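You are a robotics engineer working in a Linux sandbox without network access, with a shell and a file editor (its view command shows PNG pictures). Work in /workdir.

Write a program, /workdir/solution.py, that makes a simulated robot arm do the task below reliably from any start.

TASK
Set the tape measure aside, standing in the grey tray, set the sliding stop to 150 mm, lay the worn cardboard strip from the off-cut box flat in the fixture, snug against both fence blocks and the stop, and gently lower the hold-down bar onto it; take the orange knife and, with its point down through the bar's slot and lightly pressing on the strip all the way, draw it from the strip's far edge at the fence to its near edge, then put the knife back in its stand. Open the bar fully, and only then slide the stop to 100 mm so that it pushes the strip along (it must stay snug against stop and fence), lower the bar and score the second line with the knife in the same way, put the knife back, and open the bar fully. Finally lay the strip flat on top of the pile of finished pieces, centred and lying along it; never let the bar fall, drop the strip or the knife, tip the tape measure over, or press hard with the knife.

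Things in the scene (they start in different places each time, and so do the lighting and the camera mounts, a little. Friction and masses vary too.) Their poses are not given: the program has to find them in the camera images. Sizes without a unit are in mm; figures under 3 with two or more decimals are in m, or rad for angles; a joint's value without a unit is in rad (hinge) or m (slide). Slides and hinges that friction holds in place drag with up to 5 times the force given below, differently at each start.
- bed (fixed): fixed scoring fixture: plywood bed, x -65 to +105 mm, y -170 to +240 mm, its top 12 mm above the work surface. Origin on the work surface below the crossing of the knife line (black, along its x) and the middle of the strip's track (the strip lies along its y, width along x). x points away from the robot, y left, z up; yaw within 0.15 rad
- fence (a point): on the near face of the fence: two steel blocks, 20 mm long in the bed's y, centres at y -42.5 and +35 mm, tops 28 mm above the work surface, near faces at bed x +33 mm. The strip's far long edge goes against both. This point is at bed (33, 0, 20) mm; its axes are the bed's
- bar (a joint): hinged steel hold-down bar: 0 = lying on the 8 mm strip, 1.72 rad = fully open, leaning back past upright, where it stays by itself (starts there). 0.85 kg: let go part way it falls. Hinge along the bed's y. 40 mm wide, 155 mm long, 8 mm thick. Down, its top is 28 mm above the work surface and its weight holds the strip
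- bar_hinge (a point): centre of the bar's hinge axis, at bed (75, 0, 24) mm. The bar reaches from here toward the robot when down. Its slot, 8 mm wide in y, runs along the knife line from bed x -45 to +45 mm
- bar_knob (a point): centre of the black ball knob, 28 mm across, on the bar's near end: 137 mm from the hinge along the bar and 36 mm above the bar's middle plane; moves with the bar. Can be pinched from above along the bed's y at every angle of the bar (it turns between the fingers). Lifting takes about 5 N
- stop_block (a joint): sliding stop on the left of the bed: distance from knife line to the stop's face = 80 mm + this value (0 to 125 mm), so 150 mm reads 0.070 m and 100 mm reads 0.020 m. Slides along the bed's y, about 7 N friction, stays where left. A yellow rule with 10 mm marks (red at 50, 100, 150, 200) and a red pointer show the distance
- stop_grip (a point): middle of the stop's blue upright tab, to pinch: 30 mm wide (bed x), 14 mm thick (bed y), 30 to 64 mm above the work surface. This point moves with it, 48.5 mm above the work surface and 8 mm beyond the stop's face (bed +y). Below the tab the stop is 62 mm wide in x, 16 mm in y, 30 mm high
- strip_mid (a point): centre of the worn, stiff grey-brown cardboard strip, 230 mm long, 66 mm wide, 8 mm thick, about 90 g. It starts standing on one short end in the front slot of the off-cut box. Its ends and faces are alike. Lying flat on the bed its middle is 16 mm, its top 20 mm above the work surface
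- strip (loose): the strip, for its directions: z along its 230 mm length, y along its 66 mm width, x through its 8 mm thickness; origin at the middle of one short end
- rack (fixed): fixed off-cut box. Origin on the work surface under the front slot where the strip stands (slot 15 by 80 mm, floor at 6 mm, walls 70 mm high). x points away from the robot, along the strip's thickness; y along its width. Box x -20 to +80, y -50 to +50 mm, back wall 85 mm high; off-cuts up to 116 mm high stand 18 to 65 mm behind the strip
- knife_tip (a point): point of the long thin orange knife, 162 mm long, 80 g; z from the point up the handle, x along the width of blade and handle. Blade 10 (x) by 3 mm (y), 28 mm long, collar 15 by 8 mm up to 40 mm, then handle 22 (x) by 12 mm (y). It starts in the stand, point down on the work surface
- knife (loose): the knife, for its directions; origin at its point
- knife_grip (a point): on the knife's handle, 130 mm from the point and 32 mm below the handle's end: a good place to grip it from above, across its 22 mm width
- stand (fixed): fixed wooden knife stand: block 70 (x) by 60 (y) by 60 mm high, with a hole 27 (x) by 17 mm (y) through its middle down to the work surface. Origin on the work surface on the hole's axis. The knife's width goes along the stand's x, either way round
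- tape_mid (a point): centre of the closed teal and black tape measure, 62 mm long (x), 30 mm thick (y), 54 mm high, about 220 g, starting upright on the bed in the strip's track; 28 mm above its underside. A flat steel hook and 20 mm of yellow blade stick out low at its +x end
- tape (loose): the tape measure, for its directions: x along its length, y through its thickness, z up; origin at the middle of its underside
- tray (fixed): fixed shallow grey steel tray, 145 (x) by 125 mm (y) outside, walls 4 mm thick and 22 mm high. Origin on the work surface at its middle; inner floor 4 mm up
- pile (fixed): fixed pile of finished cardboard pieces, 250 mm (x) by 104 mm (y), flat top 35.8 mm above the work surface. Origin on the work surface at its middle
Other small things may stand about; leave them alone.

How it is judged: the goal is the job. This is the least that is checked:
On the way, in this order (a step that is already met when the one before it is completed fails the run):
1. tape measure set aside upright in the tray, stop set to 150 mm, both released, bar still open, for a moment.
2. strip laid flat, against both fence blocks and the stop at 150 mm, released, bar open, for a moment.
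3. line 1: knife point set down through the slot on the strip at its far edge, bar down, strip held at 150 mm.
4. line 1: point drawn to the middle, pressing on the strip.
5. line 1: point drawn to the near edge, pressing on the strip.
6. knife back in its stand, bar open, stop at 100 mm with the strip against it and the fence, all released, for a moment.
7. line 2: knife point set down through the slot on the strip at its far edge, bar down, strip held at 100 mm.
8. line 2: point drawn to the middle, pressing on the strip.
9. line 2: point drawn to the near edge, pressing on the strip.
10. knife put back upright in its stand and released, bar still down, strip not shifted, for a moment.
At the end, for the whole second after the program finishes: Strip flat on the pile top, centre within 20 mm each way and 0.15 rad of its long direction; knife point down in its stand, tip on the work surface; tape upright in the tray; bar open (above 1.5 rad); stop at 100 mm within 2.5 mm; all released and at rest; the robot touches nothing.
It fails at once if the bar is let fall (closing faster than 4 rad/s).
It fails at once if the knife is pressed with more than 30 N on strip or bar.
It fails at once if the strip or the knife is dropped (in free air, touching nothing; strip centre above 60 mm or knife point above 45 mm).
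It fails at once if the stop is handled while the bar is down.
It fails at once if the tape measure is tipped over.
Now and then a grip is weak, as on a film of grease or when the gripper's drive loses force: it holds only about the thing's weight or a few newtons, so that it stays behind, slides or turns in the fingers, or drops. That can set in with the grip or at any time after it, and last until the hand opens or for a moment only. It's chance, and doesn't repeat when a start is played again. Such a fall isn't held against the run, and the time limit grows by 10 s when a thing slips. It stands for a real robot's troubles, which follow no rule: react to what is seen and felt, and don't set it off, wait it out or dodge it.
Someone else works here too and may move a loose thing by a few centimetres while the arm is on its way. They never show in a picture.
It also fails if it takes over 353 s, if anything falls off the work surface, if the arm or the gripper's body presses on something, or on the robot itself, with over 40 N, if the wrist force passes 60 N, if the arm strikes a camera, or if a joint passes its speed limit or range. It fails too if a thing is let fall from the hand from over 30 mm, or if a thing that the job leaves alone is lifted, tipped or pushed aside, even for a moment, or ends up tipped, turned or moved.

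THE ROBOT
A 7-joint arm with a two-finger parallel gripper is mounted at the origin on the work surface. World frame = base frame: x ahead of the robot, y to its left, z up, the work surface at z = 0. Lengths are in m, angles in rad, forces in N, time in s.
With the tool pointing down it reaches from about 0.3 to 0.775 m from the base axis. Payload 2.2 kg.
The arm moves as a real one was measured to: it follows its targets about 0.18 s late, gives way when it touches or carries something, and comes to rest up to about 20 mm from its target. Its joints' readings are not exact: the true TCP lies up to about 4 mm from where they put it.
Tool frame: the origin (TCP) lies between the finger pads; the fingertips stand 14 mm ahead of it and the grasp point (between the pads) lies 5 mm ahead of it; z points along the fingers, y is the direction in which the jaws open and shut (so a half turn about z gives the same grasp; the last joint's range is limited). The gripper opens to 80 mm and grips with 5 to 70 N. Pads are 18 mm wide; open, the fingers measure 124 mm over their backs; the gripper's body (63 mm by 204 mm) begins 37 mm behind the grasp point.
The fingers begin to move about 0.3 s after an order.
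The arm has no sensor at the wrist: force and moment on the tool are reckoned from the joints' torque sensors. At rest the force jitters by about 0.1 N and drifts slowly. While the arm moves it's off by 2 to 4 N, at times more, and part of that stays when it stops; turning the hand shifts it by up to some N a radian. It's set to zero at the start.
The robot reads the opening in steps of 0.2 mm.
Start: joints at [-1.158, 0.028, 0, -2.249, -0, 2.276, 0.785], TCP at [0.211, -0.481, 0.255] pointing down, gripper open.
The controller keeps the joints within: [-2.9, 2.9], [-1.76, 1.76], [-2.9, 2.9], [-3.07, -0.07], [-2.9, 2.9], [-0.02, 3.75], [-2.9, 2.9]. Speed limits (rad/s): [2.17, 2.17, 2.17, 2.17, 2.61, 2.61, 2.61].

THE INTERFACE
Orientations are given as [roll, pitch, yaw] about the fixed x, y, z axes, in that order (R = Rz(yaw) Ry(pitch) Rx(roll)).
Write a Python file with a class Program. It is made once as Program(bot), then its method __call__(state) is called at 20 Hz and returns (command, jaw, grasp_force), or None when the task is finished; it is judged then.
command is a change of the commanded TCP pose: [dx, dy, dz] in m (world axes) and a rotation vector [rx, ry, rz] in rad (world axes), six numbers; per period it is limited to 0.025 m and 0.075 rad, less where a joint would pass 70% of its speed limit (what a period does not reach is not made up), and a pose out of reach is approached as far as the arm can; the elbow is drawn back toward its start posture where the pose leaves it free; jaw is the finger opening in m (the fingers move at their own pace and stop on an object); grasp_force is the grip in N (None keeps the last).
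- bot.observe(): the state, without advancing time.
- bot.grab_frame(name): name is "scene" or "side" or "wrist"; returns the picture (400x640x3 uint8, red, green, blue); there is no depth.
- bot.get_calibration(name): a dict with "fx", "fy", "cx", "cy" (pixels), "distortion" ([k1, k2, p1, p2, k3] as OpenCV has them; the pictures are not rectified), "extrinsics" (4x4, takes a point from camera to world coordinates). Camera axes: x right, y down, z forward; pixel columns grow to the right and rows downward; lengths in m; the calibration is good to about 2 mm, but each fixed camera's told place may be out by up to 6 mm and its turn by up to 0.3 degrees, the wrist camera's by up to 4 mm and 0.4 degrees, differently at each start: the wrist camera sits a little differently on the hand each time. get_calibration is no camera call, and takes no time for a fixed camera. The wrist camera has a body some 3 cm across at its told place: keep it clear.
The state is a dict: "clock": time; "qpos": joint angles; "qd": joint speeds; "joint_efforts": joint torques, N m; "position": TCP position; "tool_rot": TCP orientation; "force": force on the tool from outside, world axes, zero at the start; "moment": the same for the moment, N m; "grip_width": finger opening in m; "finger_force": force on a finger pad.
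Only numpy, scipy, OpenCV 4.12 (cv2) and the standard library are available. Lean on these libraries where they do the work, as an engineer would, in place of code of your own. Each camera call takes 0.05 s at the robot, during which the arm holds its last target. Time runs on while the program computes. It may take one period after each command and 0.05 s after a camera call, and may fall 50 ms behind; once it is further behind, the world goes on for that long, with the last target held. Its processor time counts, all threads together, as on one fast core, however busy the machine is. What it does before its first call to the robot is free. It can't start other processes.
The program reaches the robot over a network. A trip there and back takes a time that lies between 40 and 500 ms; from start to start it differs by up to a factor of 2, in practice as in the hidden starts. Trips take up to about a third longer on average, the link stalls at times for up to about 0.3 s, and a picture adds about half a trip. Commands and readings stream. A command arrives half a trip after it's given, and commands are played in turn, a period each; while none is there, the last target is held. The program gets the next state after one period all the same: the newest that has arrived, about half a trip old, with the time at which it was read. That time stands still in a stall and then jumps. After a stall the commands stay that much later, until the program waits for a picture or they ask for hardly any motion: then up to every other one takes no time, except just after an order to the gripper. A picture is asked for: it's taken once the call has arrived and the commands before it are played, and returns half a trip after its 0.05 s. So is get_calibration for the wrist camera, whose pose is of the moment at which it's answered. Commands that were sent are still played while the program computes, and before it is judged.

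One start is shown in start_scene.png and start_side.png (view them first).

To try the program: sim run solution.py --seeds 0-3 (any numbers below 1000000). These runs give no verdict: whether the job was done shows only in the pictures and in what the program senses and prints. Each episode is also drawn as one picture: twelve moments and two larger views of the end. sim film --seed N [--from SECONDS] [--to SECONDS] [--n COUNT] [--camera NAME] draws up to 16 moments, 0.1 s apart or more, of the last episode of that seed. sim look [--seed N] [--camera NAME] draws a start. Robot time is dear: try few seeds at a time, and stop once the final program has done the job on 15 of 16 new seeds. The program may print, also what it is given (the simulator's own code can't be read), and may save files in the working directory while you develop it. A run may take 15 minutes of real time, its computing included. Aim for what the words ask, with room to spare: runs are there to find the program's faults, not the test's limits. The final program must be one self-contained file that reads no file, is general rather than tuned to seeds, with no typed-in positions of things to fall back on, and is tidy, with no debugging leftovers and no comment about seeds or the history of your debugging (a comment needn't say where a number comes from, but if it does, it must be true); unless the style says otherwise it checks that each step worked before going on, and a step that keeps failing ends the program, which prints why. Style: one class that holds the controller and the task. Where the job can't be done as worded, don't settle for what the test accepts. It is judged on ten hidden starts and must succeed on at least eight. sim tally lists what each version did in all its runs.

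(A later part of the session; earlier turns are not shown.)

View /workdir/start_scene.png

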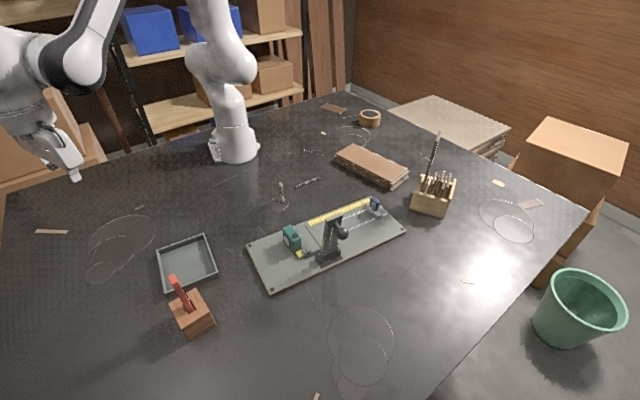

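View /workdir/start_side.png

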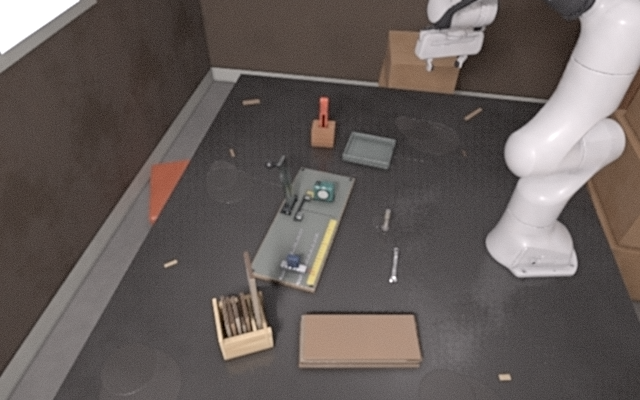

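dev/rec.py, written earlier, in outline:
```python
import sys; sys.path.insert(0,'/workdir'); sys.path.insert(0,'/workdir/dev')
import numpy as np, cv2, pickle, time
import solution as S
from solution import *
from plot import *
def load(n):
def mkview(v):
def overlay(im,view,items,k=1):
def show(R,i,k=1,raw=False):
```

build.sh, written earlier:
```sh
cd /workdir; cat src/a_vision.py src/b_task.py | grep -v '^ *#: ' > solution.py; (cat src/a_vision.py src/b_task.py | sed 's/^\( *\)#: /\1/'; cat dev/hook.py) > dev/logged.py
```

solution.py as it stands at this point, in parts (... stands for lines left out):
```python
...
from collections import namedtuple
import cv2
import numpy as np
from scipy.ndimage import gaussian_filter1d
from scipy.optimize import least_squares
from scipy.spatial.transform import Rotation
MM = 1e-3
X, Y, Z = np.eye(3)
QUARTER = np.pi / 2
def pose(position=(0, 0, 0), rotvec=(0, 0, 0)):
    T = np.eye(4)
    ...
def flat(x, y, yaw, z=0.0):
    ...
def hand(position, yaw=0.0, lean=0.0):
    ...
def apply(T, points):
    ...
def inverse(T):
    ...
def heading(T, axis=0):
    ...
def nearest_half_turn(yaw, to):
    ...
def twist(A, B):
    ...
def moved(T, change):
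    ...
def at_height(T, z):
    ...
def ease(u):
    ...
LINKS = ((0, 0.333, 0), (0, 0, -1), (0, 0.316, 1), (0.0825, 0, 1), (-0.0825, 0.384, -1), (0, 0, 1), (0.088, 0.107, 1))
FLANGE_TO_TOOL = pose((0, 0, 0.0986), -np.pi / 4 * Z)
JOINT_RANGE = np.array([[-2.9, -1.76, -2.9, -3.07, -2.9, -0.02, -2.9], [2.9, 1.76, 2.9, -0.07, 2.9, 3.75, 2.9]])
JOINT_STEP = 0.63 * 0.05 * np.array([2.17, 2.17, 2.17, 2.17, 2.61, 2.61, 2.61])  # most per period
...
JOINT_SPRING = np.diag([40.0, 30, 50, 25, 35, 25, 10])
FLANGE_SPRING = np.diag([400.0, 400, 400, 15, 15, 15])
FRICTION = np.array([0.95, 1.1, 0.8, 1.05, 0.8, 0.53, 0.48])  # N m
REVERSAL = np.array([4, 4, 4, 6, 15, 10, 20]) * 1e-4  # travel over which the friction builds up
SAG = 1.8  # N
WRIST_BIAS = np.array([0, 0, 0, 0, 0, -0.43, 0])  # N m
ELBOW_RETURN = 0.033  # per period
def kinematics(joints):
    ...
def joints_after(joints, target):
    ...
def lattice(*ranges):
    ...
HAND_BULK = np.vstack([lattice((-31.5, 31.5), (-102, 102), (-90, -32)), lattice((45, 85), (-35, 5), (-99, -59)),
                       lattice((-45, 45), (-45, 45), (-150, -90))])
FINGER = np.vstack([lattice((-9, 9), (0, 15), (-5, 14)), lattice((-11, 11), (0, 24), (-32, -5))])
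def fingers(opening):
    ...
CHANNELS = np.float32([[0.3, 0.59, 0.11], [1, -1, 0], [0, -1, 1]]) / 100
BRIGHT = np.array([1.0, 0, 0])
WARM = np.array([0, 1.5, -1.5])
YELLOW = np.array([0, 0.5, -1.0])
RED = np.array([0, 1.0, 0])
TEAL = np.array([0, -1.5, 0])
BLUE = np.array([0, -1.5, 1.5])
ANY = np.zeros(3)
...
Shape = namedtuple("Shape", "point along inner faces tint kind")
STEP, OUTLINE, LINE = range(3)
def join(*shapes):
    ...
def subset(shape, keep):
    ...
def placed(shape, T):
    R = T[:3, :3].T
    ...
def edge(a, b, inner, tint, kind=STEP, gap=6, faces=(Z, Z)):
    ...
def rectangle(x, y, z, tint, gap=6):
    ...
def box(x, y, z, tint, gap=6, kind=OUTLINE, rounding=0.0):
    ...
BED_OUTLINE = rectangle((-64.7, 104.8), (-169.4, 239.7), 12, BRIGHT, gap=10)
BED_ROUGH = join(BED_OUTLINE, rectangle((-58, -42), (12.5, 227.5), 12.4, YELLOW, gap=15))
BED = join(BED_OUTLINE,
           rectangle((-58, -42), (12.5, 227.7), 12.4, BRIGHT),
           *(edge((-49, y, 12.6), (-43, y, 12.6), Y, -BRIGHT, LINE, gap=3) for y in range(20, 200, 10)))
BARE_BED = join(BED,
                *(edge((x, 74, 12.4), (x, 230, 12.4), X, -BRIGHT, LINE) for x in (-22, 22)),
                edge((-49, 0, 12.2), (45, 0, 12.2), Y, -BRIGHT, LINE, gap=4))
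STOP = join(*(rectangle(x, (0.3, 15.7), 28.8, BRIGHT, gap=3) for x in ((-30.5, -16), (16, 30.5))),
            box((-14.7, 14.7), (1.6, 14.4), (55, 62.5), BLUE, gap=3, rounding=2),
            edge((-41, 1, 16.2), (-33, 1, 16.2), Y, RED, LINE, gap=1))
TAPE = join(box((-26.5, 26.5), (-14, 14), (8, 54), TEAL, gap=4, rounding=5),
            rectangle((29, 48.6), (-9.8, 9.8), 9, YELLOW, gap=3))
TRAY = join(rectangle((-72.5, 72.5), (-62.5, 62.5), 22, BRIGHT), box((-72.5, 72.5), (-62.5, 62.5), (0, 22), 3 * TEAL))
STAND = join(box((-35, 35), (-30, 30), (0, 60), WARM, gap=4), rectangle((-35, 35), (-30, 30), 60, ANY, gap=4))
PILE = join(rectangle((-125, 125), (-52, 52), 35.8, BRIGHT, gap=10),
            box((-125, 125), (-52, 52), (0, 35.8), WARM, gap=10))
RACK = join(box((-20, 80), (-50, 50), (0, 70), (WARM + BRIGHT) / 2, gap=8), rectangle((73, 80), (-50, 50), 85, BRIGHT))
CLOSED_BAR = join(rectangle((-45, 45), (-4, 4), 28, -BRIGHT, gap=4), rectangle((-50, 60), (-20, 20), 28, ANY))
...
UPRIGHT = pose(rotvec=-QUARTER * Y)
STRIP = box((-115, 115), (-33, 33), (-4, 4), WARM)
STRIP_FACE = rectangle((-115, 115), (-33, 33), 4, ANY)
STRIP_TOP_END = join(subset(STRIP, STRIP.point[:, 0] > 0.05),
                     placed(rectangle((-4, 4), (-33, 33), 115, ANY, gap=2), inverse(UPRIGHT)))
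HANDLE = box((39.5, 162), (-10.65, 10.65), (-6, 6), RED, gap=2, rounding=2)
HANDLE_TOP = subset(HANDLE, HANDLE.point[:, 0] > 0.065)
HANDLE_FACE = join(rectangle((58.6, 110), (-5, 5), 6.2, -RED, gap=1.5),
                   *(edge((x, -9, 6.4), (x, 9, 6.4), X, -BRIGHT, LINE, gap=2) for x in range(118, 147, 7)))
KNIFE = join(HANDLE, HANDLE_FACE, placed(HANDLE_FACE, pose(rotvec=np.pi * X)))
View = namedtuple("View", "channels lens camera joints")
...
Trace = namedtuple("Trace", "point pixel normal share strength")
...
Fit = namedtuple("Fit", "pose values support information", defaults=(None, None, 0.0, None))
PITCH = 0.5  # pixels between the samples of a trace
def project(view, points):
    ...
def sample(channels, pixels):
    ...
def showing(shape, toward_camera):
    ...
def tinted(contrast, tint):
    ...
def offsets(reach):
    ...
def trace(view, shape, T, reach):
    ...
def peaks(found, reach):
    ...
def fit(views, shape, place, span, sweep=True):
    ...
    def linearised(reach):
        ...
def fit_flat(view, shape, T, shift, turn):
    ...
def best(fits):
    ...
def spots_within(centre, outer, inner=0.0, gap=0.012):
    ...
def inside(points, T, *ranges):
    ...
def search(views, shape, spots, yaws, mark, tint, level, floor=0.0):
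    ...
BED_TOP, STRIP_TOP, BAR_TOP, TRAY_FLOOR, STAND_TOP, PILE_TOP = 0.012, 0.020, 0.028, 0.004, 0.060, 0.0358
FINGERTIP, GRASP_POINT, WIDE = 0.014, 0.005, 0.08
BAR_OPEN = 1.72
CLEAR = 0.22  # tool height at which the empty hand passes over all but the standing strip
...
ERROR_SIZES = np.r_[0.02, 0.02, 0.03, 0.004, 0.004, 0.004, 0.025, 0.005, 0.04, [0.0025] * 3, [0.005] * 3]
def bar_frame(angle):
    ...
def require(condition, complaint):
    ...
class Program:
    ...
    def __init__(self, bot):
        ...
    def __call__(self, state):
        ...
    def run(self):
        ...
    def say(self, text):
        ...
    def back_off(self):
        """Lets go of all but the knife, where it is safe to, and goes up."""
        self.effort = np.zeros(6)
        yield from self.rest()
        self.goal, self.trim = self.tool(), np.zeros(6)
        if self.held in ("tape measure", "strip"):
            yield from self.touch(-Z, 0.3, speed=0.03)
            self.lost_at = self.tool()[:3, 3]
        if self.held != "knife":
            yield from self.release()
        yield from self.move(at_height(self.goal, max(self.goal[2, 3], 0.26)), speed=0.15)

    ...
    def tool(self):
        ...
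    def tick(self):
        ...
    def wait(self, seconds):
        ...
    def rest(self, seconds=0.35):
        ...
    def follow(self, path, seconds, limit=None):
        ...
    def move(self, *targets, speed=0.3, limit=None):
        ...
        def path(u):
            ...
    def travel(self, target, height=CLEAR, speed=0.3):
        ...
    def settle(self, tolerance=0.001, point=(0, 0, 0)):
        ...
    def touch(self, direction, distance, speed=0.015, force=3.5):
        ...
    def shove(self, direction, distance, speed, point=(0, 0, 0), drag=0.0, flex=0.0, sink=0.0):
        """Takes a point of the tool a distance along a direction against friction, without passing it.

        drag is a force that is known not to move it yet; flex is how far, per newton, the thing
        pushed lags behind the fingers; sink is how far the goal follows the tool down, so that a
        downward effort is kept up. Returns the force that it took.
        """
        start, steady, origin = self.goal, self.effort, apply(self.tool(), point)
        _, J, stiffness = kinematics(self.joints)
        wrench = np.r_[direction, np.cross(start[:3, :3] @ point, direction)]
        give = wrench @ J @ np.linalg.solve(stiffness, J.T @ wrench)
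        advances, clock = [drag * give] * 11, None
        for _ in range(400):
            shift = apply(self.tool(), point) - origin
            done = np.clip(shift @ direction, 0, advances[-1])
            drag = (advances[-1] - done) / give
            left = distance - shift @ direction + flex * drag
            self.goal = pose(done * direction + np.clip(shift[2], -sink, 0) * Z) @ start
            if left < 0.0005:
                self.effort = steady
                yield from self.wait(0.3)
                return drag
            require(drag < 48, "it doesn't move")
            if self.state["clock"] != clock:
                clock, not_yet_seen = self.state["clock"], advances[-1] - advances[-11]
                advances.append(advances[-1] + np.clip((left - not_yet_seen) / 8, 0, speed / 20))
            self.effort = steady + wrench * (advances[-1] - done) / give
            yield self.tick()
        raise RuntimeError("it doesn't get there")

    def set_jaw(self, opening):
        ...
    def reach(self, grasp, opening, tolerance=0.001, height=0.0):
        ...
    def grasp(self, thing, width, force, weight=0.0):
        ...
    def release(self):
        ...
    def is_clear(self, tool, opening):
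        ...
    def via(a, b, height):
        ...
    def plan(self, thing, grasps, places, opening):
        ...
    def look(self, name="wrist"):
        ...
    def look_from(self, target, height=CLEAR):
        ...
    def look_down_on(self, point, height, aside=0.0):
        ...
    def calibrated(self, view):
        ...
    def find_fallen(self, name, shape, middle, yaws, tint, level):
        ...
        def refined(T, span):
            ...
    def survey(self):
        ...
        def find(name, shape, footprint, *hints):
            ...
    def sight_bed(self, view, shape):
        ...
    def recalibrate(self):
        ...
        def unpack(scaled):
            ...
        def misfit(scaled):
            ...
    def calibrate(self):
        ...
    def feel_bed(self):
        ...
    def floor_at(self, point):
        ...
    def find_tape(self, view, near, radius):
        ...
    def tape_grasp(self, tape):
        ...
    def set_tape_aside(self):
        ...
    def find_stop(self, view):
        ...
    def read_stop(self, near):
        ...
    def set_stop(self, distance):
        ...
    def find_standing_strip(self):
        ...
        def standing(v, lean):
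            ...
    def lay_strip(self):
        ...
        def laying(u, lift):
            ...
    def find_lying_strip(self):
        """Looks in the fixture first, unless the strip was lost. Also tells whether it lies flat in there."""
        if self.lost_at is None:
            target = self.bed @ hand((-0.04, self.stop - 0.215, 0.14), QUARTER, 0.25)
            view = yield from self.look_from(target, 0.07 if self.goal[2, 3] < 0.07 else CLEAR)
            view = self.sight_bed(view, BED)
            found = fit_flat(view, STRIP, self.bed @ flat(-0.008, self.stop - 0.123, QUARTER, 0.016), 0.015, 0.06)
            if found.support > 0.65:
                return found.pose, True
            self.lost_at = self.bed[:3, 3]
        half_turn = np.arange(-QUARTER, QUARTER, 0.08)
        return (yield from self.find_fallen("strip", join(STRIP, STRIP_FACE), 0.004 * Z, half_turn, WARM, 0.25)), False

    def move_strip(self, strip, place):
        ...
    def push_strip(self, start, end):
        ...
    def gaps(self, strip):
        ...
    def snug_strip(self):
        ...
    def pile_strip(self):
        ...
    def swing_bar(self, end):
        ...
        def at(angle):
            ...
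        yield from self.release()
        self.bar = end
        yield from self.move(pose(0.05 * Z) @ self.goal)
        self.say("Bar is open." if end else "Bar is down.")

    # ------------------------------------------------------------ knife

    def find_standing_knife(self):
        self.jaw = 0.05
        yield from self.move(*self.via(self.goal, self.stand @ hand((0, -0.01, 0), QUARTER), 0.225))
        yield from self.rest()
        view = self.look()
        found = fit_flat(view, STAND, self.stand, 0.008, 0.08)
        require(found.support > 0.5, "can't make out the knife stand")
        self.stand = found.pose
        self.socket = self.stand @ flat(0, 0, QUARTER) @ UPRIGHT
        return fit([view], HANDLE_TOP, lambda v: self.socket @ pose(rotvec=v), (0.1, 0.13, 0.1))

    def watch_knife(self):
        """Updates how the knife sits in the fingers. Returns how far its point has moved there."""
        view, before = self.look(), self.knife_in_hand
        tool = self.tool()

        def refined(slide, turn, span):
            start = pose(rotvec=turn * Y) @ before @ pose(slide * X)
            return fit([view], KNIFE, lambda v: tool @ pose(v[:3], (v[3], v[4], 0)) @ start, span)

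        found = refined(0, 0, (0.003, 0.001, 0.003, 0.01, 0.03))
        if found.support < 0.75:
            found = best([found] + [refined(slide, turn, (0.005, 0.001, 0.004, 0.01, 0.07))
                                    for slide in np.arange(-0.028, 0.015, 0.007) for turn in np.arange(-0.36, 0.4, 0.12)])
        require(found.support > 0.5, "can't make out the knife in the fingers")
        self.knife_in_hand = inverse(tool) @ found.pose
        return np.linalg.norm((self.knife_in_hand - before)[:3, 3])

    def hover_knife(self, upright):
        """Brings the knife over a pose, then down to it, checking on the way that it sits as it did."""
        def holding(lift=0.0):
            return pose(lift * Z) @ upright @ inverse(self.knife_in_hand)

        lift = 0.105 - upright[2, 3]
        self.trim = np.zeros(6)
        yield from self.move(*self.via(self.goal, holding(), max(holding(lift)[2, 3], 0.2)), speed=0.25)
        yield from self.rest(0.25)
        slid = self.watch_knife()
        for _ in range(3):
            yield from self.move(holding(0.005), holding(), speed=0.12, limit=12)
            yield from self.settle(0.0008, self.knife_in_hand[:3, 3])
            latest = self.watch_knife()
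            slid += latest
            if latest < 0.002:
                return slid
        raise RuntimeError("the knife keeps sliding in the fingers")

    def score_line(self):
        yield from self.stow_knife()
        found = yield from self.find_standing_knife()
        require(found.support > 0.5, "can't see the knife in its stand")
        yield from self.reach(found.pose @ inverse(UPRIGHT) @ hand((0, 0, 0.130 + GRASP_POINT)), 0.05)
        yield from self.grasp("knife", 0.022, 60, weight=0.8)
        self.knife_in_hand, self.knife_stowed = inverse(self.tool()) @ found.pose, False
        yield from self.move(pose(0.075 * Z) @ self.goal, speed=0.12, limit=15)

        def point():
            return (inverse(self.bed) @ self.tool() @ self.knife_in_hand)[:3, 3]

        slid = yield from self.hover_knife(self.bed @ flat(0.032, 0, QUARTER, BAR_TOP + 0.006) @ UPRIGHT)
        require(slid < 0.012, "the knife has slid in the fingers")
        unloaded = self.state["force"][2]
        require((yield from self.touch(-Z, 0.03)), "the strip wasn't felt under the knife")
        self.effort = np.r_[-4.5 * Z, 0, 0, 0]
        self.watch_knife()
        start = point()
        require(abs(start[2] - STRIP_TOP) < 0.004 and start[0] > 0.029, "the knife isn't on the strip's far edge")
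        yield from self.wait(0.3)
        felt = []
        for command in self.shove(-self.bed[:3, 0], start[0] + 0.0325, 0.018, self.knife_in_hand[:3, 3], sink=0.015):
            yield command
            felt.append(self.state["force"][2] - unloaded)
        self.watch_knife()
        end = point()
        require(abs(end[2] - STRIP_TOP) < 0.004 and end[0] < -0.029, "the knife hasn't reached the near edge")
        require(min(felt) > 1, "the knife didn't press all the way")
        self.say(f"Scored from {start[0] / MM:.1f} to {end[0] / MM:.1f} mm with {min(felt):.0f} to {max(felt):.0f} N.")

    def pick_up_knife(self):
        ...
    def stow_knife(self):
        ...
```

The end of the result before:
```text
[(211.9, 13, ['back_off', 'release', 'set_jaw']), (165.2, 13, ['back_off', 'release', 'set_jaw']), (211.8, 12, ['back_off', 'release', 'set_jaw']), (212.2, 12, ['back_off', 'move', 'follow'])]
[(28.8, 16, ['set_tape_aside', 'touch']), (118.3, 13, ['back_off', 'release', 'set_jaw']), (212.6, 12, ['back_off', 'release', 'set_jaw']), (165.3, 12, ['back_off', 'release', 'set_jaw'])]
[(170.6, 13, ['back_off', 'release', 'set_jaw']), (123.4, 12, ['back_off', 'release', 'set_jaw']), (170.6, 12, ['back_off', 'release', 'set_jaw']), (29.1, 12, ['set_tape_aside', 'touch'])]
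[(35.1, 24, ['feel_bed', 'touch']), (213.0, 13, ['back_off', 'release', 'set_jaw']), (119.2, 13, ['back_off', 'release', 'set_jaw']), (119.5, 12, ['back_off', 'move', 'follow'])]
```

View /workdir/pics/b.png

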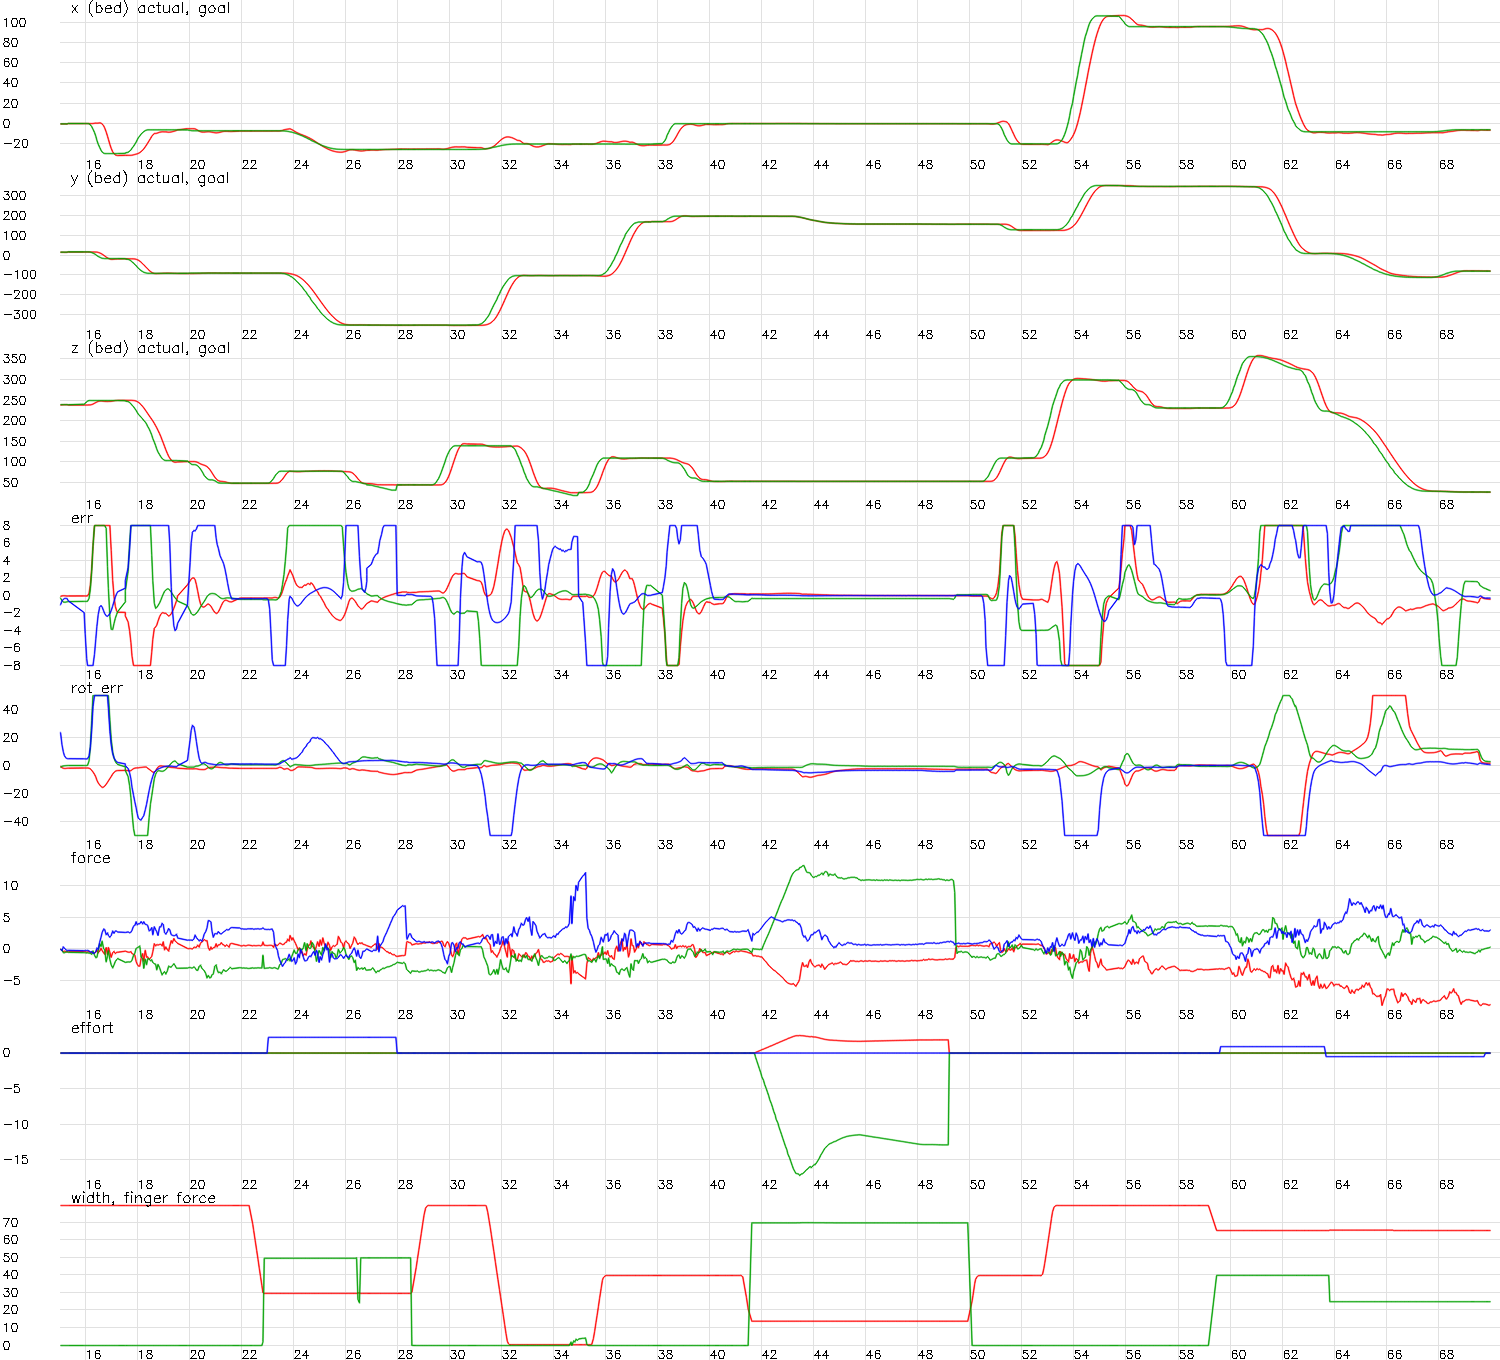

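```bash
cd /workdir; python3 - <<'E'
s=open('src/b_task.py').read()
s=s.replace('''        if self.held != "knife":
            yield from self.release()''','''        if self.held != "knife" and self.jaw == 0 and self.state["grip_width"] > 0.003:
            yield from self.release()''')
s=s.replace("hand((-0.04, self.stop - 0.215, 0.14), QUARTER, 0.25)","hand((-0.04, self.stop - 0.245, 0.15), QUARTER, 0.3)")
s=s.replace('''                clock, not_yet_seen = self.state["clock"], advances[-1] - advances[-11]
                advances.append(advances[-1] + np.clip((left - not_yet_seen) / 8, 0, speed / 20))''','''                clock, not_yet_seen = self.state["clock"], advances[-1] - advances[-11]
                advances.append(advances[-1] + np.clip((left - not_yet_seen + 0.0004) / 8, 0, speed / 20))''')
open('src/b_task.py','w').write(s)
E
sh dev/build.sh; sim run dev/logged.py --seeds 1
```

```text
seed 1: ran (243.5 s, 2.38 s of it while the program computed)
  peaks (forces smoothed over 0.04 s; joint_speed as a share of its limit): {'wrist_N': 12.96, 'joint_speed': 0.66}
  printed:
    LOG /workdir/data/r13.pkl
     31 s  Tape measure stands in the tray, 1 mm from its middle.
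     52 s  Stop at 150.3 mm, moved with 13 N.
    WEAK 68.2 7.7 65.8 ['lay_strip', 'move']
    firm 68.9 25.2 65.6 ['lay_strip', 'settle']
     84 s  Strip lies 0.0 mm from the fence, 0.8 mm from the stop.
     96 s  Bar is down.
    108 s  in hand [ 1.032  0.394 -2.63 ] 0.94
    111 s  in hand [-0.036  0.133  0.142] 0.97
    113 s  in hand [ 0.1   -0.445 -0.349] 0.96
    118 s  in hand [-0.03   0.144 -0.3  ] 0.99
    118 s  Scored from 33.0 to -32.4 mm with 4 to 9 N.
    118 s  [33.049 -0.2   22.641] [-32.365   0.315  22.813]
    122 s  in hand [-0.778  0.067  3.797] 0.94
    124 s  in hand [-0.087  0.21   0.766] 0.88
    131 s  Knife is back in its stand.
    142 s  Bar is open.
    156 s  Stop at 99.9 mm, moved with 12 N.
    160 s  Strip lies -0.1 mm from the fence, 0.2 mm from the stop.
    173 s  Bar is down.
    184 s  in hand [-0.209  0.174  0.03 ] 0.86
    187 s  in hand [ 0.092 -0.311 -0.63 ] 0.91
    189 s  in hand [ 0.355 -0.568 -0.917] 0.95
    194 s  in hand [ 0.228  0.067 -1.648] 0.99
    194 s  Scored from 32.0 to -33.2 mm with 6 to 8 N.
    194 s  [32.024  0.208 21.364] [-33.18    0.879  22.807]
    198 s  in hand [-0.11   0.273  1.365] 0.99
    200 s  in hand [-0.008 -0.006  0.235] 0.95
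    207 s  Knife is back in its stand.
    218 s  Bar is open.
    225 s  gaps (array([0., 0.]), np.float64(0.00010572317349281934))
    242 s  Strip lies on the pile, 3 mm and 0.00 rad from its middle.
    242 s  Done.
    survey@0 calibrate@0 set_tape_aside@15 feel_bed@31 set_stop@35 lay_strip@52 snug_strip@70 swing_bar@84 score_line@96 stow_knife@118 swing_bar@131 set_stop@142 snug_strip@156 swing_bar@160 score_line@173 stow_knife@194 swing_bar@206 pile_strip@218 end@242
    errors [  2.94    0.778   8.616  -1.675   4.511  -0.176  25.535  -2.343 -46.444   2.929  -2.011   0.851   2.866   3.339  -0.595]
seed 1 drawn, picture: /workdir/pics/film_32_1.png
1 run
```

```bash
cd /workdir; python3 - <<'E'
s=open('src/b_task.py').read()
a=s.index("        def refined(slide, turn, span):"); b=s.index('        require(found.support > 0.5, "can\'t make out the knife in the fingers")')
s=s[:a]+'''        def refined(slide=0.0, turn=0.0, sideways=0.0):
            # One picture hardly tells a sideways shift from a slide, so that is only allowed when needed.
            start = pose(rotvec=turn * Y) @ before @ pose(slide * X)
            return fit([view], KNIFE, lambda v: tool @ pose(v[:3], (v[3], v[4], 0)) @ start,
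                       (sideways + 1e-5, 0.001, 0.004, 0.01, 0.06))

        found = refined()
        if found.support < 0.8:
            found = best(refined(slide) for slide in np.arange(-0.028, 0.015, 0.007))
        if found.support < 0.7:
            found = best([found] + [refined(slide, turn, 0.006) for slide in np.arange(-0.028, 0.015, 0.007)
                                    for turn in np.arange(-0.36, 0.4, 0.12)])
'''+s[b:]
open('src/b_task.py','w').write(s)
E
sh dev/build.sh
cat > dev/an15.py <<'E'
from rec import *
R=load(sys.argv[1]); V=R['view']
class P(Program):
    def __init__(s): pass
    def look(s): return mkview(s.v)
    def tool(s): return s.v[6]
p=P(); new=True
for i,v in enumerate(V):
    if v[8].startswith('find_standing_knife'):
        f=[f for f in R['fit'] if f[0]==i][-1]; new=True
    if v[8].startswith('watch_knife'):
        if new:
            T=[x for x in R['tick'] if x[0]['clock']>V[i-1][5] and x[7][:2]==['score_line','move']][0]
            p.knife_in_hand=inverse(kinematics(T[0]['qpos']+T[5])[0])@f[3]; new=False
        p.v=v; b=p.knife_in_hand; t=time.process_time(); d=p.watch_knife()
        print(i,(p.knife_in_hand-b)[:3,3]*1e3,apply(inverse(v[7])@v[6],p.knife_in_hand[:3,3])*1e3,round(time.process_time()-t,2))
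E
python3 dev/an15.py 13
cat > dev/inject.py <<'E'

_Logged=Program
class Program(_Logged):
    def __init__(s,bot):
        super().__init__(bot); s.todo=list(INJECT); s.count=0; s.open=0
    def __call__(s,st):
        c=super().__call__(st)
        if c is None: return c
        w=s.stack()
        if s.todo and s.todo[0]=='end' and w[:1]==[STOP_AT]: return None
        if s.todo and s.todo[0]!='end' and s.held and w[:len(s.todo[0][0])]==s.todo[0][0]:
            s.count+=1
            if s.count>=s.todo[0][1]*20: print('INJECT',s.todo.pop(0),round(st['clock'],1)); s.count=0; s.open=8; s.w=st['grip_width']
        if s.open: s.open-=1; c=(c[0],s.w+.006,c[2])
        return c
E
mk(){ (cat dev/logged.py; echo "INJECT=$2; STOP_AT='$3'"; cat dev/inject.py) > dev/$1.py; }
mk injA "[(['set_tape_aside','travel'],1.2),(['lay_strip','move'],2.2),(['swing_bar','follow'],1.8),(['stow_knife','move'],0.1),'end']" swing_bar
sim run dev/injA.py --seeds 5
```

```text
17 [ 0.856  0.49  -0.776] [ 31.738   1.482 104.988] 0.01
18 [-0.028  0.037  0.018] [32.22  -0.164 32.814] 0.01
19 [ 0.047 -0.466 -0.015] [33.028 -0.411 20.575] 0.01
20 [-0.007  0.195 -0.033] [-32.345   0.132  20.479] 0.01
21 [-0.095 -0.088  0.226] [-153.701 -314.382  101.612] 0.01
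22 [ 0.058  0.315 -0.042] [-153.51  -315.442   69.573] 0.01
28 [-0.191  0.161 -0.136] [ 31.502   0.518 104.333] 0.01
29 [ 0.016 -0.283 -0.003] [31.775  0.076 34.717] 0.01
30 [ 0.202 -0.536 -0.037] [32.077  0.004 20.02 ] 0.01
31 [-0.209  0.232 -0.019] [-32.972   0.253  19.83 ] 0.01
32 [ 0.465 -0.05  -0.165] [-153.354 -314.183  101.351] 0.01
33 [-0.009 -0.03  -0.009] [-153.731 -315.954   66.876] 0.01
seed 5: ran (190.67 s, 3.5 s of it while the program computed)
  peaks (forces smoothed over 0.04 s; joint_speed as a share of its limit): {'wrist_N': 13.84, 'joint_speed': 0.63}
  printed:
    LOG /workdir/data/r14.pkl
    WEAK 23.8 22.7 30.0 ['set_tape_aside', 'travel']
     24 s  Trouble in set_tape_aside: the tape measure slipped from the fingers.
    firm 24.5 0.2 20.9 ['back_off', 'rest']
    INJECT (['set_tape_aside', 'travel'], 1.2) 33.9
    WEAK 34.6 0.0 31.3 ['set_tape_aside', 'travel']
     35 s  Trouble in set_tape_aside: the tape measure slipped from the fingers.
    firm 35.1 0.5 20.9 ['back_off', 'rest']
     52 s  Tape measure stands in the tray, 2 mm from its middle.
     72 s  Stop at 150.7 mm, moved with 13 N.
    INJECT (['lay_strip', 'move'], 2.2) 81.6
    WEAK 82.1 0.0 67.2 ['lay_strip', 'move']
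     83 s  Trouble in lay_strip: the strip slipped from the fingers.
    firm 82.6 0.0 56.7 ['back_off', 'rest']
    WEAK 103.0 21.9 65.8 ['snug_strip', 'move_strip']
    firm 103.5 70.1 65.4 ['snug_strip', 'move_strip']
    124 s  Strip lies -0.3 mm from the fence, 0.4 mm from the stop.
    INJECT (['swing_bar', 'follow'], 1.8) 131.8
    WEAK 132.2 0.0 28.8 ['swing_bar', 'follow']
    133 s  Trouble in swing_bar: the bar slipped from the fingers.
    firm 132.8 0.0 16.1 ['back_off', 'rest']
    147 s  in hand [ 0.256  0.469 -0.966] 0.96
    150 s  in hand [-0.005 -0.032 -0.017] 0.97
    152 s  in hand [-0.076 -0.365 -0.008] 0.94
    157 s  in hand [ 0.048  0.512 -0.054] 0.97
    157 s  Scored from 32.7 to -32.2 mm with 4 to 7 N.
    157 s  [32.745  0.158 20.214] [-32.217   0.227  20.062]
    INJECT (['stow_knife', 'move'], 0.1) 157.4
    WEAK 157.8 0.0 22.2 ['stow_knife', 'move']
    firm 158.3 60.0 21.1 ['stow_knife', 'hover_knife']
    161 s  in hand [ 0.522 -0.132 21.054] 0.85
    163 s  in hand [ 0.085  0.351 -0.015] 0.86
    166 s  Trouble in stow_knife: the knife is stuck on its way into the stand.
    169 s  in hand [ 0.066 -0.128 -0.034] 0.85
    172 s  in hand [-0.092  0.132  0.034] 0.86
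    175 s  Trouble in stow_knife: the knife is stuck on its way into the stand.
    178 s  in hand [ 0.105 -0.143 -0.035] 0.85
    181 s  in hand [-0.079  0.176  0.033] 0.86
    182 s  Trouble in stow_knife: something is in the way.
    185 s  in hand [ 0.096 -0.128 -0.033] 0.85
    188 s  in hand [-0.113  0.112  0.04 ] 0.85
    189 s  Trouble in stow_knife: something is in the way.
    189 s  Giving up: stow_knife keeps failing.
    survey@0 calibrate@0 set_tape_aside@16 back_off@24 set_tape_aside@27 back_off@35 set_tape_aside@37 feel_bed@52 set_stop@56 lay_strip@72 back_off@83 snug_strip@85 swing_bar@123 back_off@133 swing_bar@135 score_line@136 stow_knife@157 back_off@166 stow_knife@168 back_off@175 stow_knife@177 back_off@182 stow_knife@184 end@189
    errors [  0.298  -1.6     5.451  -3.305   3.837  -3.113  25.615  -0.624 -51.345  -0.53    2.395   0.183   0.652   1.117  -0.191]
seed 5 drawn, picture: /workdir/pics/film_33_5.png
1 run
```

```bash
cd /workdir && wc -l src/* solution.py && cat src/a_vision.py
```

```bash
cd /workdir && sed -n 1,520p src/b_task.py
```

```bash
cd /workdir && sed -n '521,$p' src/b_task.py
```

```text
   383 src/a_vision.py
   795 src/b_task.py
  1175 solution.py
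  2353 total
"""Scores two lines on a cardboard strip in a fixture, with a 7-joint arm and a parallel gripper.

Things are found by fitting the edges of their known shapes to pictures: roughly in the side
camera, then closely in the wrist camera. The fixture's markings serve to calibrate the wrist
camera's mount and the joints' readings. Lengths are in m, except in the shapes, which are in mm.
"""
from collections import namedtuple

import cv2
import numpy as np
from scipy.ndimage import gaussian_filter1d
from scipy.optimize import least_squares
from scipy.spatial.transform import Rotation

MM = 1e-3
X, Y, Z = np.eye(3)
QUARTER = np.pi / 2


# ---------------------------------------------------------------- poses

def pose(position=(0, 0, 0), rotvec=(0, 0, 0)):
    T = np.eye(4)
    T[:3, :3] = cv2.Rodrigues(np.array(rotvec, float))[0]
    T[:3, 3] = position
    return T


def flat(x, y, yaw, z=0.0):
    return pose((x, y, z), yaw * Z)


def hand(position, yaw=0.0, lean=0.0):
    """Tool pose pointing down, its camera side toward yaw, the fingers swung that way by lean."""
    return pose(position, yaw * Z) @ pose(rotvec=-lean * Y) @ pose(rotvec=np.pi * X)


def apply(T, points):
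    return np.asarray(points) @ T[:3, :3].T + T[:3, 3]


def inverse(T):
    return np.linalg.inv(T)


def heading(T, axis=0):
    return np.arctan2(T[1, axis], T[0, axis])


def nearest_half_turn(yaw, to):
    return to + (yaw - to + QUARTER) % np.pi - QUARTER


def twist(A, B):
    """Shift and rotation vector, in world axes, that take pose A to pose B."""
    return np.r_[B[:3, 3] - A[:3, 3], Rotation.from_matrix(B[:3, :3] @ A[:3, :3].T).as_rotvec()]


def moved(T, change):
    """The pose after a twist."""
    result = pose(rotvec=change[3:]) @ T
    result[:3, 3] = T[:3, 3] + change[:3]
    return result


def at_height(T, z):
    return pose((z - T[2, 3]) * Z) @ T


def ease(u):
    u = np.clip(u, 0, 1)
    return u ** 3 * (10 - 15 * u + 6 * u * u)


# ---------------------------------------------------------------- arm

# Modified Denavit-Hartenberg rows: a, d, and the twist in quarter turns.
LINKS = ((0, 0.333, 0), (0, 0, -1), (0, 0.316, 1), (0.0825, 0, 1), (-0.0825, 0.384, -1), (0, 0, 1), (0.088, 0.107, 1))
FLANGE_TO_TOOL = pose((0, 0, 0.0986), -np.pi / 4 * Z)
JOINT_RANGE = np.array([[-2.9, -1.76, -2.9, -3.07, -2.9, -0.02, -2.9], [2.9, 1.76, 2.9, -0.07, 2.9, 3.75, 2.9]])
JOINT_STEP = 0.63 * 0.05 * np.array([2.17, 2.17, 2.17, 2.17, 2.61, 2.61, 2.61])  # most per period
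# The arm follows its target as if on springs, with dry friction in each joint and a little sag.
JOINT_SPRING = np.diag([40.0, 30, 50, 25, 35, 25, 10])
FLANGE_SPRING = np.diag([400.0, 400, 400, 15, 15, 15])
FRICTION = np.array([0.95, 1.1, 0.8, 1.05, 0.8, 0.53, 0.48])  # N m
REVERSAL = np.array([4, 4, 4, 6, 15, 10, 20]) * 1e-4  # travel over which the friction builds up
SAG = 1.8  # N
WRIST_BIAS = np.array([0, 0, 0, 0, 0, -0.43, 0])  # N m
ELBOW_RETURN = 0.033  # per period


def kinematics(joints):
    """Tool pose, its Jacobian, and the stiffness of the joints."""
    flange, frames = np.eye(4), []
    for (a, d, st), angle in zip(LINKS, joints):
        c, s, ct = np.cos(angle), np.sin(angle), 1 - abs(st)
        flange = flange @ [[c, -s, 0, a], [s * ct, c * ct, -st, -st * d], [s * st, c * st, ct, ct * d], [0, 0, 0, 1]]
        frames.append(flange)
    axes, origins = np.array(frames)[:, :3, 2:].transpose(2, 0, 1)
    tool = flange @ FLANGE_TO_TOOL
    J, J_flange = (np.vstack([np.cross(axes, T[:3, 3] - origins).T, axes.T]) for T in (tool, flange))
    return tool, J, JOINT_SPRING + J_flange.T @ FLANGE_SPRING @ J_flange


def joints_after(joints, target):
    """The joints after a straight move to the target, or None if it's out of their range."""
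    start = kinematics(joints)[0]
    for u in np.linspace(0, 1.1, 23):
        tool, J, _ = kinematics(joints)
        solve, error = np.linalg.pinv(J), twist(tool, moved(start, min(u, 1) * twist(start, target)))
        joints = joints + solve @ error - 0.1 * joints[2] * (np.eye(7) - solve @ J)[2]
        if (joints < JOINT_RANGE[0] + 0.12).any() or (joints > JOINT_RANGE[1] - 0.12).any() or joints[3] > -0.7:
            return None
    return joints if np.abs(error).max() < 0.002 else None


def lattice(*ranges):
    """Points that fill a box given in mm."""
    axes = (np.linspace(low, high, int((high - low) / 7) + 2) for low, high in ranges)
    return np.stack(np.meshgrid(*axes), -1).reshape(-1, 3) * MM


# In the tool frame: the gripper's body, the camera and the wrist; and one finger, closed.
HAND_BULK = np.vstack([lattice((-31.5, 31.5), (-102, 102), (-90, -32)), lattice((45, 85), (-35, 5), (-99, -59)),
                       lattice((-45, 45), (-45, 45), (-150, -90))])
FINGER = np.vstack([lattice((-9, 9), (0, 15), (-5, 14)), lattice((-11, 11), (0, 24), (-32, -5))])


def fingers(opening):
    return [(FINGER + opening / 2 * Y) * (1, side, 1) for side in (-1, 1)]


# ---------------------------------------------------------------- shapes

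# A tint weighs a picture's three channels: brightness, red less green, and blue less green.
CHANNELS = np.float32([[0.3, 0.59, 0.11], [1, -1, 0], [0, -1, 1]]) / 100
BRIGHT = np.array([1.0, 0, 0])
WARM = np.array([0, 1.5, -1.5])
YELLOW = np.array([0, 0.5, -1.0])
RED = np.array([0, 1.0, 0])
TEAL = np.array([0, -1.5, 0])
BLUE = np.array([0, -1.5, 1.5])
ANY = np.zeros(3)

# Points on edges. along: to the next point. inner: toward the side that has more of the tint.
# faces: normals of the two faces that meet there. kind: a STEP shows if either face does, an
# OUTLINE if just one does; a LINE is a thin stripe.
Shape = namedtuple("Shape", "point along inner faces tint kind")
STEP, OUTLINE, LINE = range(3)


def join(*shapes):
    return Shape(*map(np.concatenate, zip(*shapes)))


def subset(shape, keep):
    return Shape(*(field[keep] for field in shape))


def placed(shape, T):
    R = T[:3, :3].T
    return Shape(apply(T, shape.point), shape.along @ R, shape.inner @ R, shape.faces @ R, shape.tint, shape.kind)


def edge(a, b, inner, tint, kind=STEP, gap=6, faces=(Z, Z)):
    a, b = np.array(a) * MM, np.array(b) * MM
    n = max(2, round(np.linalg.norm(b - a) / MM / gap))
    points = a + np.outer(np.arange(n) + 0.5, b - a) / n
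    return Shape(points, *(np.repeat([v], n, axis=0) for v in ((b - a) / n, inner, faces, tint, kind)))


def rectangle(x, y, z, tint, gap=6):
    return join(*(edge((x[i], y[0], z), (x[i], y[1], z), s * X, tint, gap=gap) for i, s in ((0, 1), (1, -1))),
                *(edge((x[0], y[i], z), (x[1], y[i], z), s * Y, tint, gap=gap) for i, s in ((0, 1), (1, -1))))


def box(x, y, z, tint, gap=6, kind=OUTLINE, rounding=0.0):
    limits, axes, edges = np.array([x, y, z], float), np.eye(3), []
    for k in range(3):
        i, j = (k + 1) % 3, (k + 2) % 3
        for si, sj in ((0, 0), (0, 1), (1, 0), (1, 1)):
            faces = np.array([axes[i] * (2 * si - 1), axes[j] * (2 * sj - 1)])
            base = axes[i] * limits[i, si] + axes[j] * limits[j, sj] - 0.25 * rounding * faces.sum(0)
            a, b = (base + axes[k] * end for end in limits[k] + (rounding, -rounding))
            edges.append(edge(a, b, -faces.sum(0), tint, kind, gap, faces))
    return join(*edges)


BED_OUTLINE = rectangle((-64.7, 104.8), (-169.4, 239.7), 12, BRIGHT, gap=10)
BED_ROUGH = join(BED_OUTLINE, rectangle((-58, -42), (12.5, 227.5), 12.4, YELLOW, gap=15))
BED = join(BED_OUTLINE,
           rectangle((-58, -42), (12.5, 227.7), 12.4, BRIGHT),
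           *(edge((-49, y, 12.6), (-43, y, 12.6), Y, -BRIGHT, LINE, gap=3) for y in range(20, 200, 10)))
BARE_BED = join(BED,
                *(edge((x, 74, 12.4), (x, 230, 12.4), X, -BRIGHT, LINE) for x in (-22, 22)),
                edge((-49, 0, 12.2), (45, 0, 12.2), Y, -BRIGHT, LINE, gap=4))
STOP = join(*(rectangle(x, (0.3, 15.7), 28.8, BRIGHT, gap=3) for x in ((-30.5, -16), (16, 30.5))),
            box((-14.7, 14.7), (1.6, 14.4), (55, 62.5), BLUE, gap=3, rounding=2),
            edge((-41, 1, 16.2), (-33, 1, 16.2), Y, RED, LINE, gap=1))
TAPE = join(box((-26.5, 26.5), (-14, 14), (8, 54), TEAL, gap=4, rounding=5),
            rectangle((29, 48.6), (-9.8, 9.8), 9, YELLOW, gap=3))
TRAY = join(rectangle((-72.5, 72.5), (-62.5, 62.5), 22, BRIGHT), box((-72.5, 72.5), (-62.5, 62.5), (0, 22), 3 * TEAL))
STAND = join(box((-35, 35), (-30, 30), (0, 60), WARM, gap=4), rectangle((-35, 35), (-30, 30), 60, ANY, gap=4))
PILE = join(rectangle((-125, 125), (-52, 52), 35.8, BRIGHT, gap=10),
            box((-125, 125), (-52, 52), (0, 35.8), WARM, gap=10))
RACK = join(box((-20, 80), (-50, 50), (0, 70), (WARM + BRIGHT) / 2, gap=8), rectangle((73, 80), (-50, 50), 85, BRIGHT))
CLOSED_BAR = join(rectangle((-45, 45), (-4, 4), 28, -BRIGHT, gap=4), rectangle((-50, 60), (-20, 20), 28, ANY))
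# Strip and knife are drawn lying down: x along the length, y across the width. The strip's origin
# is its middle, the knife's its point. UPRIGHT stands them up.
UPRIGHT = pose(rotvec=-QUARTER * Y)
STRIP = box((-115, 115), (-33, 33), (-4, 4), WARM)
STRIP_FACE = rectangle((-115, 115), (-33, 33), 4, ANY)
STRIP_TOP_END = join(subset(STRIP, STRIP.point[:, 0] > 0.05),
                     placed(rectangle((-4, 4), (-33, 33), 115, ANY, gap=2), inverse(UPRIGHT)))
HANDLE = box((39.5, 162), (-10.65, 10.65), (-6, 6), RED, gap=2, rounding=2)
HANDLE_TOP = subset(HANDLE, HANDLE.point[:, 0] > 0.065)
HANDLE_FACE = join(rectangle((58.6, 110), (-5, 5), 6.2, -RED, gap=1.5),
                   *(edge((x, -9, 6.4), (x, 9, 6.4), X, -BRIGHT, LINE, gap=2) for x in range(118, 147, 7)))
KNIFE = join(HANDLE, HANDLE_FACE, placed(HANDLE_FACE, pose(rotvec=np.pi * X)))


# ---------------------------------------------------------------- vision

View = namedtuple("View", "channels lens camera joints")
# The strength of a shape's visible edges, across their expected place in a view.
Trace = namedtuple("Trace", "point pixel normal share strength")
# support: the share of the visible edges that was found where the fit puts them.
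Fit = namedtuple("Fit", "pose values support information", defaults=(None, None, 0.0, None))
PITCH = 0.5  # pixels between the samples of a trace


def project(view, points):
    p, lens = apply(inverse(view.camera), points), view.lens
    xy = np.clip(p[..., :2] / np.maximum(p[..., 2:], 1e-3), -1.6, 1.6)
    r2 = (xy * xy).sum(-1, keepdims=True)
    k1, k2, _, _, k3 = lens["distortion"]
    return xy * (1 + r2 * (k1 + r2 * (k2 + r2 * k3))) * (lens["fx"], lens["fy"]) + (lens["cx"], lens["cy"])


def sample(channels, pixels):
    """The channels at a 2-D array of pixels; NaN where the picture shows nothing of the scene."""
    return cv2.remap(channels, np.float32(pixels), None, cv2.INTER_LINEAR, borderValue=(np.nan,) * 3)


def showing(shape, toward_camera):
    faces = (np.einsum("nij,...nj->...ni", shape.faces, toward_camera) > 0).sum(-1)
    return np.where(shape.kind == OUTLINE, faces == 1, faces > 0)


def tinted(contrast, tint):
    any_change = np.hypot(contrast @ BRIGHT, contrast @ WARM)
    return np.nan_to_num(np.where(tint.any(-1), (contrast * tint).sum(-1), any_change))


def offsets(reach):
    return np.arange(-reach - 2, reach + 2.1, PITCH)


def trace(view, shape, T, reach):
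    """Scans reach pixels to each side of the edges of a shape at T. None if it's out of sight."""
    pixel = project(view, apply(T, shape.point))
    keep = ((pixel > 3) & (pixel < np.array(view.channels.shape[1::-1]) - 4)).all(1)
    keep &= np.isfinite(sample(view.channels, pixel[None])[0, :, 0])
    keep &= showing(shape, apply(inverse(T), view.camera[:3, 3]) - shape.point)
    if keep.sum() < 8:
        return None
    shape, pixel = subset(shape, keep), pixel[keep]
    along, inner = (project(view, apply(T, shape.point + d)) - pixel for d in (shape.along, 1e-4 * shape.inner))
    spacing = np.linalg.norm(along, axis=1) + 1e-12
    along /= spacing[:, None]
    normal = along[:, ::-1] * (1, -1)
    normal *= np.where((normal * inner).sum(1) < 0, -1, 1)[:, None]
    across = pixel[:, None] + offsets(reach)[:, None] * normal[:, None]
    colours = sum(sample(view.channels, across + k * along[:, None]) for k in (-1.3, 0, 1.3)) / 3
    slope = 2 * gaussian_filter1d(colours, 1.6, axis=1, order=1, mode="nearest") / PITCH
    ridge = -3 * gaussian_filter1d(colours, 2.2, axis=1, order=2, mode="nearest") / PITCH ** 2
    strength = tinted(np.where((shape.kind == LINE)[:, None, None], ridge, slope), shape.tint[:, None])
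    return Trace(shape.point, pixel, normal, np.minimum(spacing / 3, 1), strength)


def peaks(found, reach):
    """Offset of the best nearby edge for each point of a trace, and its weight from 0 to 1."""
    s, rows = found.strength, np.arange(len(found.strength))
    top = (s[:, 1:-1] >= s[:, :-2]) & (s[:, 1:-1] > s[:, 2:]) & (s[:, 1:-1] > 0.05)
    near = np.exp(-1.5 * (offsets(reach)[1:-1] / (reach + 2)) ** 2)
    k = np.argmax(top * np.sqrt(np.abs(s[:, 1:-1])) * near, axis=1) + 1
    a, b, c = s[rows, k - 1], s[rows, k], s[rows, k + 1]
    offset = offsets(reach)[k] + PITCH * np.clip(0.5 * (a - c) / np.minimum(a - 2 * b + c, -1e-6), -1, 1)
    return offset, top[rows, k - 1] * np.tanh(np.abs(b) / 0.2)


def fit(views, shape, place, span, sweep=True):
    """Fits a shape whose pose is place(values), each value within about its span of zero."""
    span = np.array(span, float)
    values, pitch = np.zeros(len(span)), 1.0

    def linearised(reach):
        """The traces of all views as one, and how its points move across their edges with each value."""
        traces, slopes = [], []
        nudged = [place(values + 0.01 * step) for step in np.diag(span)]
        for view in views:
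            if found := trace(view, shape, place(values), reach):
                shifts = np.array([project(view, apply(T, found.point)) - found.pixel for T in nudged])
                traces.append(found)
                slopes.append((shifts * found.normal).sum(2).T / 0.01)
        return (Trace(*map(np.concatenate, zip(*traces))), np.vstack(slopes)) if traces else (None, None)

    found, slopes = linearised(0)
    if found and sweep:
        # Every combination on a grid is scored, so that the nearest edge isn't taken for the right one.
        reach = min(np.ceil(np.abs(slopes).sum(1).max()), 80)
        found, slopes = linearised(reach)
        extent, pitch = np.percentile(np.abs(slopes), 90, axis=0), 1.5
        while np.prod(2 * (extent // pitch) + 1) > 5000:
            pitch *= 1.15
        axes = [np.arange(-(e // pitch), e // pitch + 1) * pitch / max(e, pitch) for e in extent]
        grid = np.stack(np.meshgrid(*axes), -1).reshape(-1, len(span))
        strength = np.tanh(np.maximum(found.strength, 0) / 0.35).astype(np.float32)
        strength = cv2.blur(cv2.dilate(strength, np.ones((1, 2 * int(pitch) + 1))), (3, 1))
        index = np.clip((grid @ slopes.T + reach + 2) / PITCH + 0.5, 0, strength.shape[1] - 1).astype(int)
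        score = strength[np.arange(len(slopes)), index] @ found.share / found.share.sum()
        values = grid[np.argmax(score - 0.01 * (grid ** 2).sum(1))] * span

    for reach in (np.ceil(pitch) + 2, 2, 1):
        found, slopes = linearised(reach)
        if not found:
            return Fit(place(values), values)
        offset, weight = peaks(found, reach)
        step = np.zeros(len(span))
        for scale in (reach, 0.7 * reach, 0.7, 0.7):
            weighted = slopes.T * (found.share * weight / (1 + ((slopes @ step - offset) / scale) ** 2))
            step = np.linalg.solve(weighted @ slopes + np.eye(len(span)), weighted @ offset - values / span)
        values = values + step * span
    support = np.average((weight > 0.25) & (np.abs(slopes @ step - offset) < 1.5), weights=found.share)
    return Fit(place(values), values, support, weighted @ slopes / np.outer(span, span))


def fit_flat(view, shape, T, shift, turn):
    return fit([view], shape, lambda v: T @ flat(*v), (shift, shift, turn))


def best(fits):
    return max(fits, key=lambda f: f.support, default=Fit())


def spots_within(centre, outer, inner=0.0, gap=0.012):
    """Points on a grid on the work surface, between two distances from a centre."""
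    spots = np.mgrid[-outer:outer:gap, -outer:outer:gap, :1].reshape(3, -1).T
    distance = np.linalg.norm(spots, axis=1)
    return spots[(distance >= inner) & (distance < outer)] + (*centre[:2], 0)


def inside(points, T, *ranges):
    """Which points lie within the x, y and z ranges, as far as given, of the frame T."""
    local, (low, high) = apply(inverse(T), points)[..., :len(ranges)], np.transpose(ranges) * MM
    return ((local > low) & (local < high)).all(-1)


def search(views, shape, spots, yaws, mark, tint, level, floor=0.0):
    """Finds a level shape at height floor that has its point mark over one of the spots.

    Only those spots count where the first view has more of the tint than it mostly has, by level.
    """
    blurred = [cv2.GaussianBlur(view.channels, (0, 0), 1.2) for view in views]
    spots = spots + (floor + mark[2]) * Z
    shade = sample(blurred[0], project(views[0], spots)[None])[0] @ tint
    spots = spots[shade - np.nanmedian(blurred[0][::8, ::8] @ tint) > level]
    if not len(spots):
        return Fit()
    few = subset(shape, np.linspace(0, len(shape.kind) - 1, 70).astype(int))
    poses, scores = [], np.zeros((len(yaws), len(spots)))
    for yaw, score in zip(yaws, scores):
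        turned = placed(few, flat(0, 0, yaw))
        origins = spots - apply(flat(0, 0, yaw), mark)
        points = origins[:, None] + turned.point
        poses.append(np.c_[origins[:, :2], np.full(len(origins), yaw)])
        for view, channels in zip(views, blurred):
            visible = showing(turned, view.camera[:3, 3] - points)
            within, beyond = (sample(channels, project(view, points + d * turned.inner)) for d in (0.006, -0.006))
            score += (np.tanh(tinted(within - beyond, few.tint) / 0.3) * visible).sum(1) / (visible.sum(1) + 1)
    order = np.argsort(-scores.ravel())[:5]
    likely = np.vstack(poses)[order[scores.ravel()[order] >= 0.85 * scores.max()]]
    return best(fit_flat(views[0], shape, flat(*p, floor), 0.012, yaws[1] - yaws[0]) for p in likely)
```

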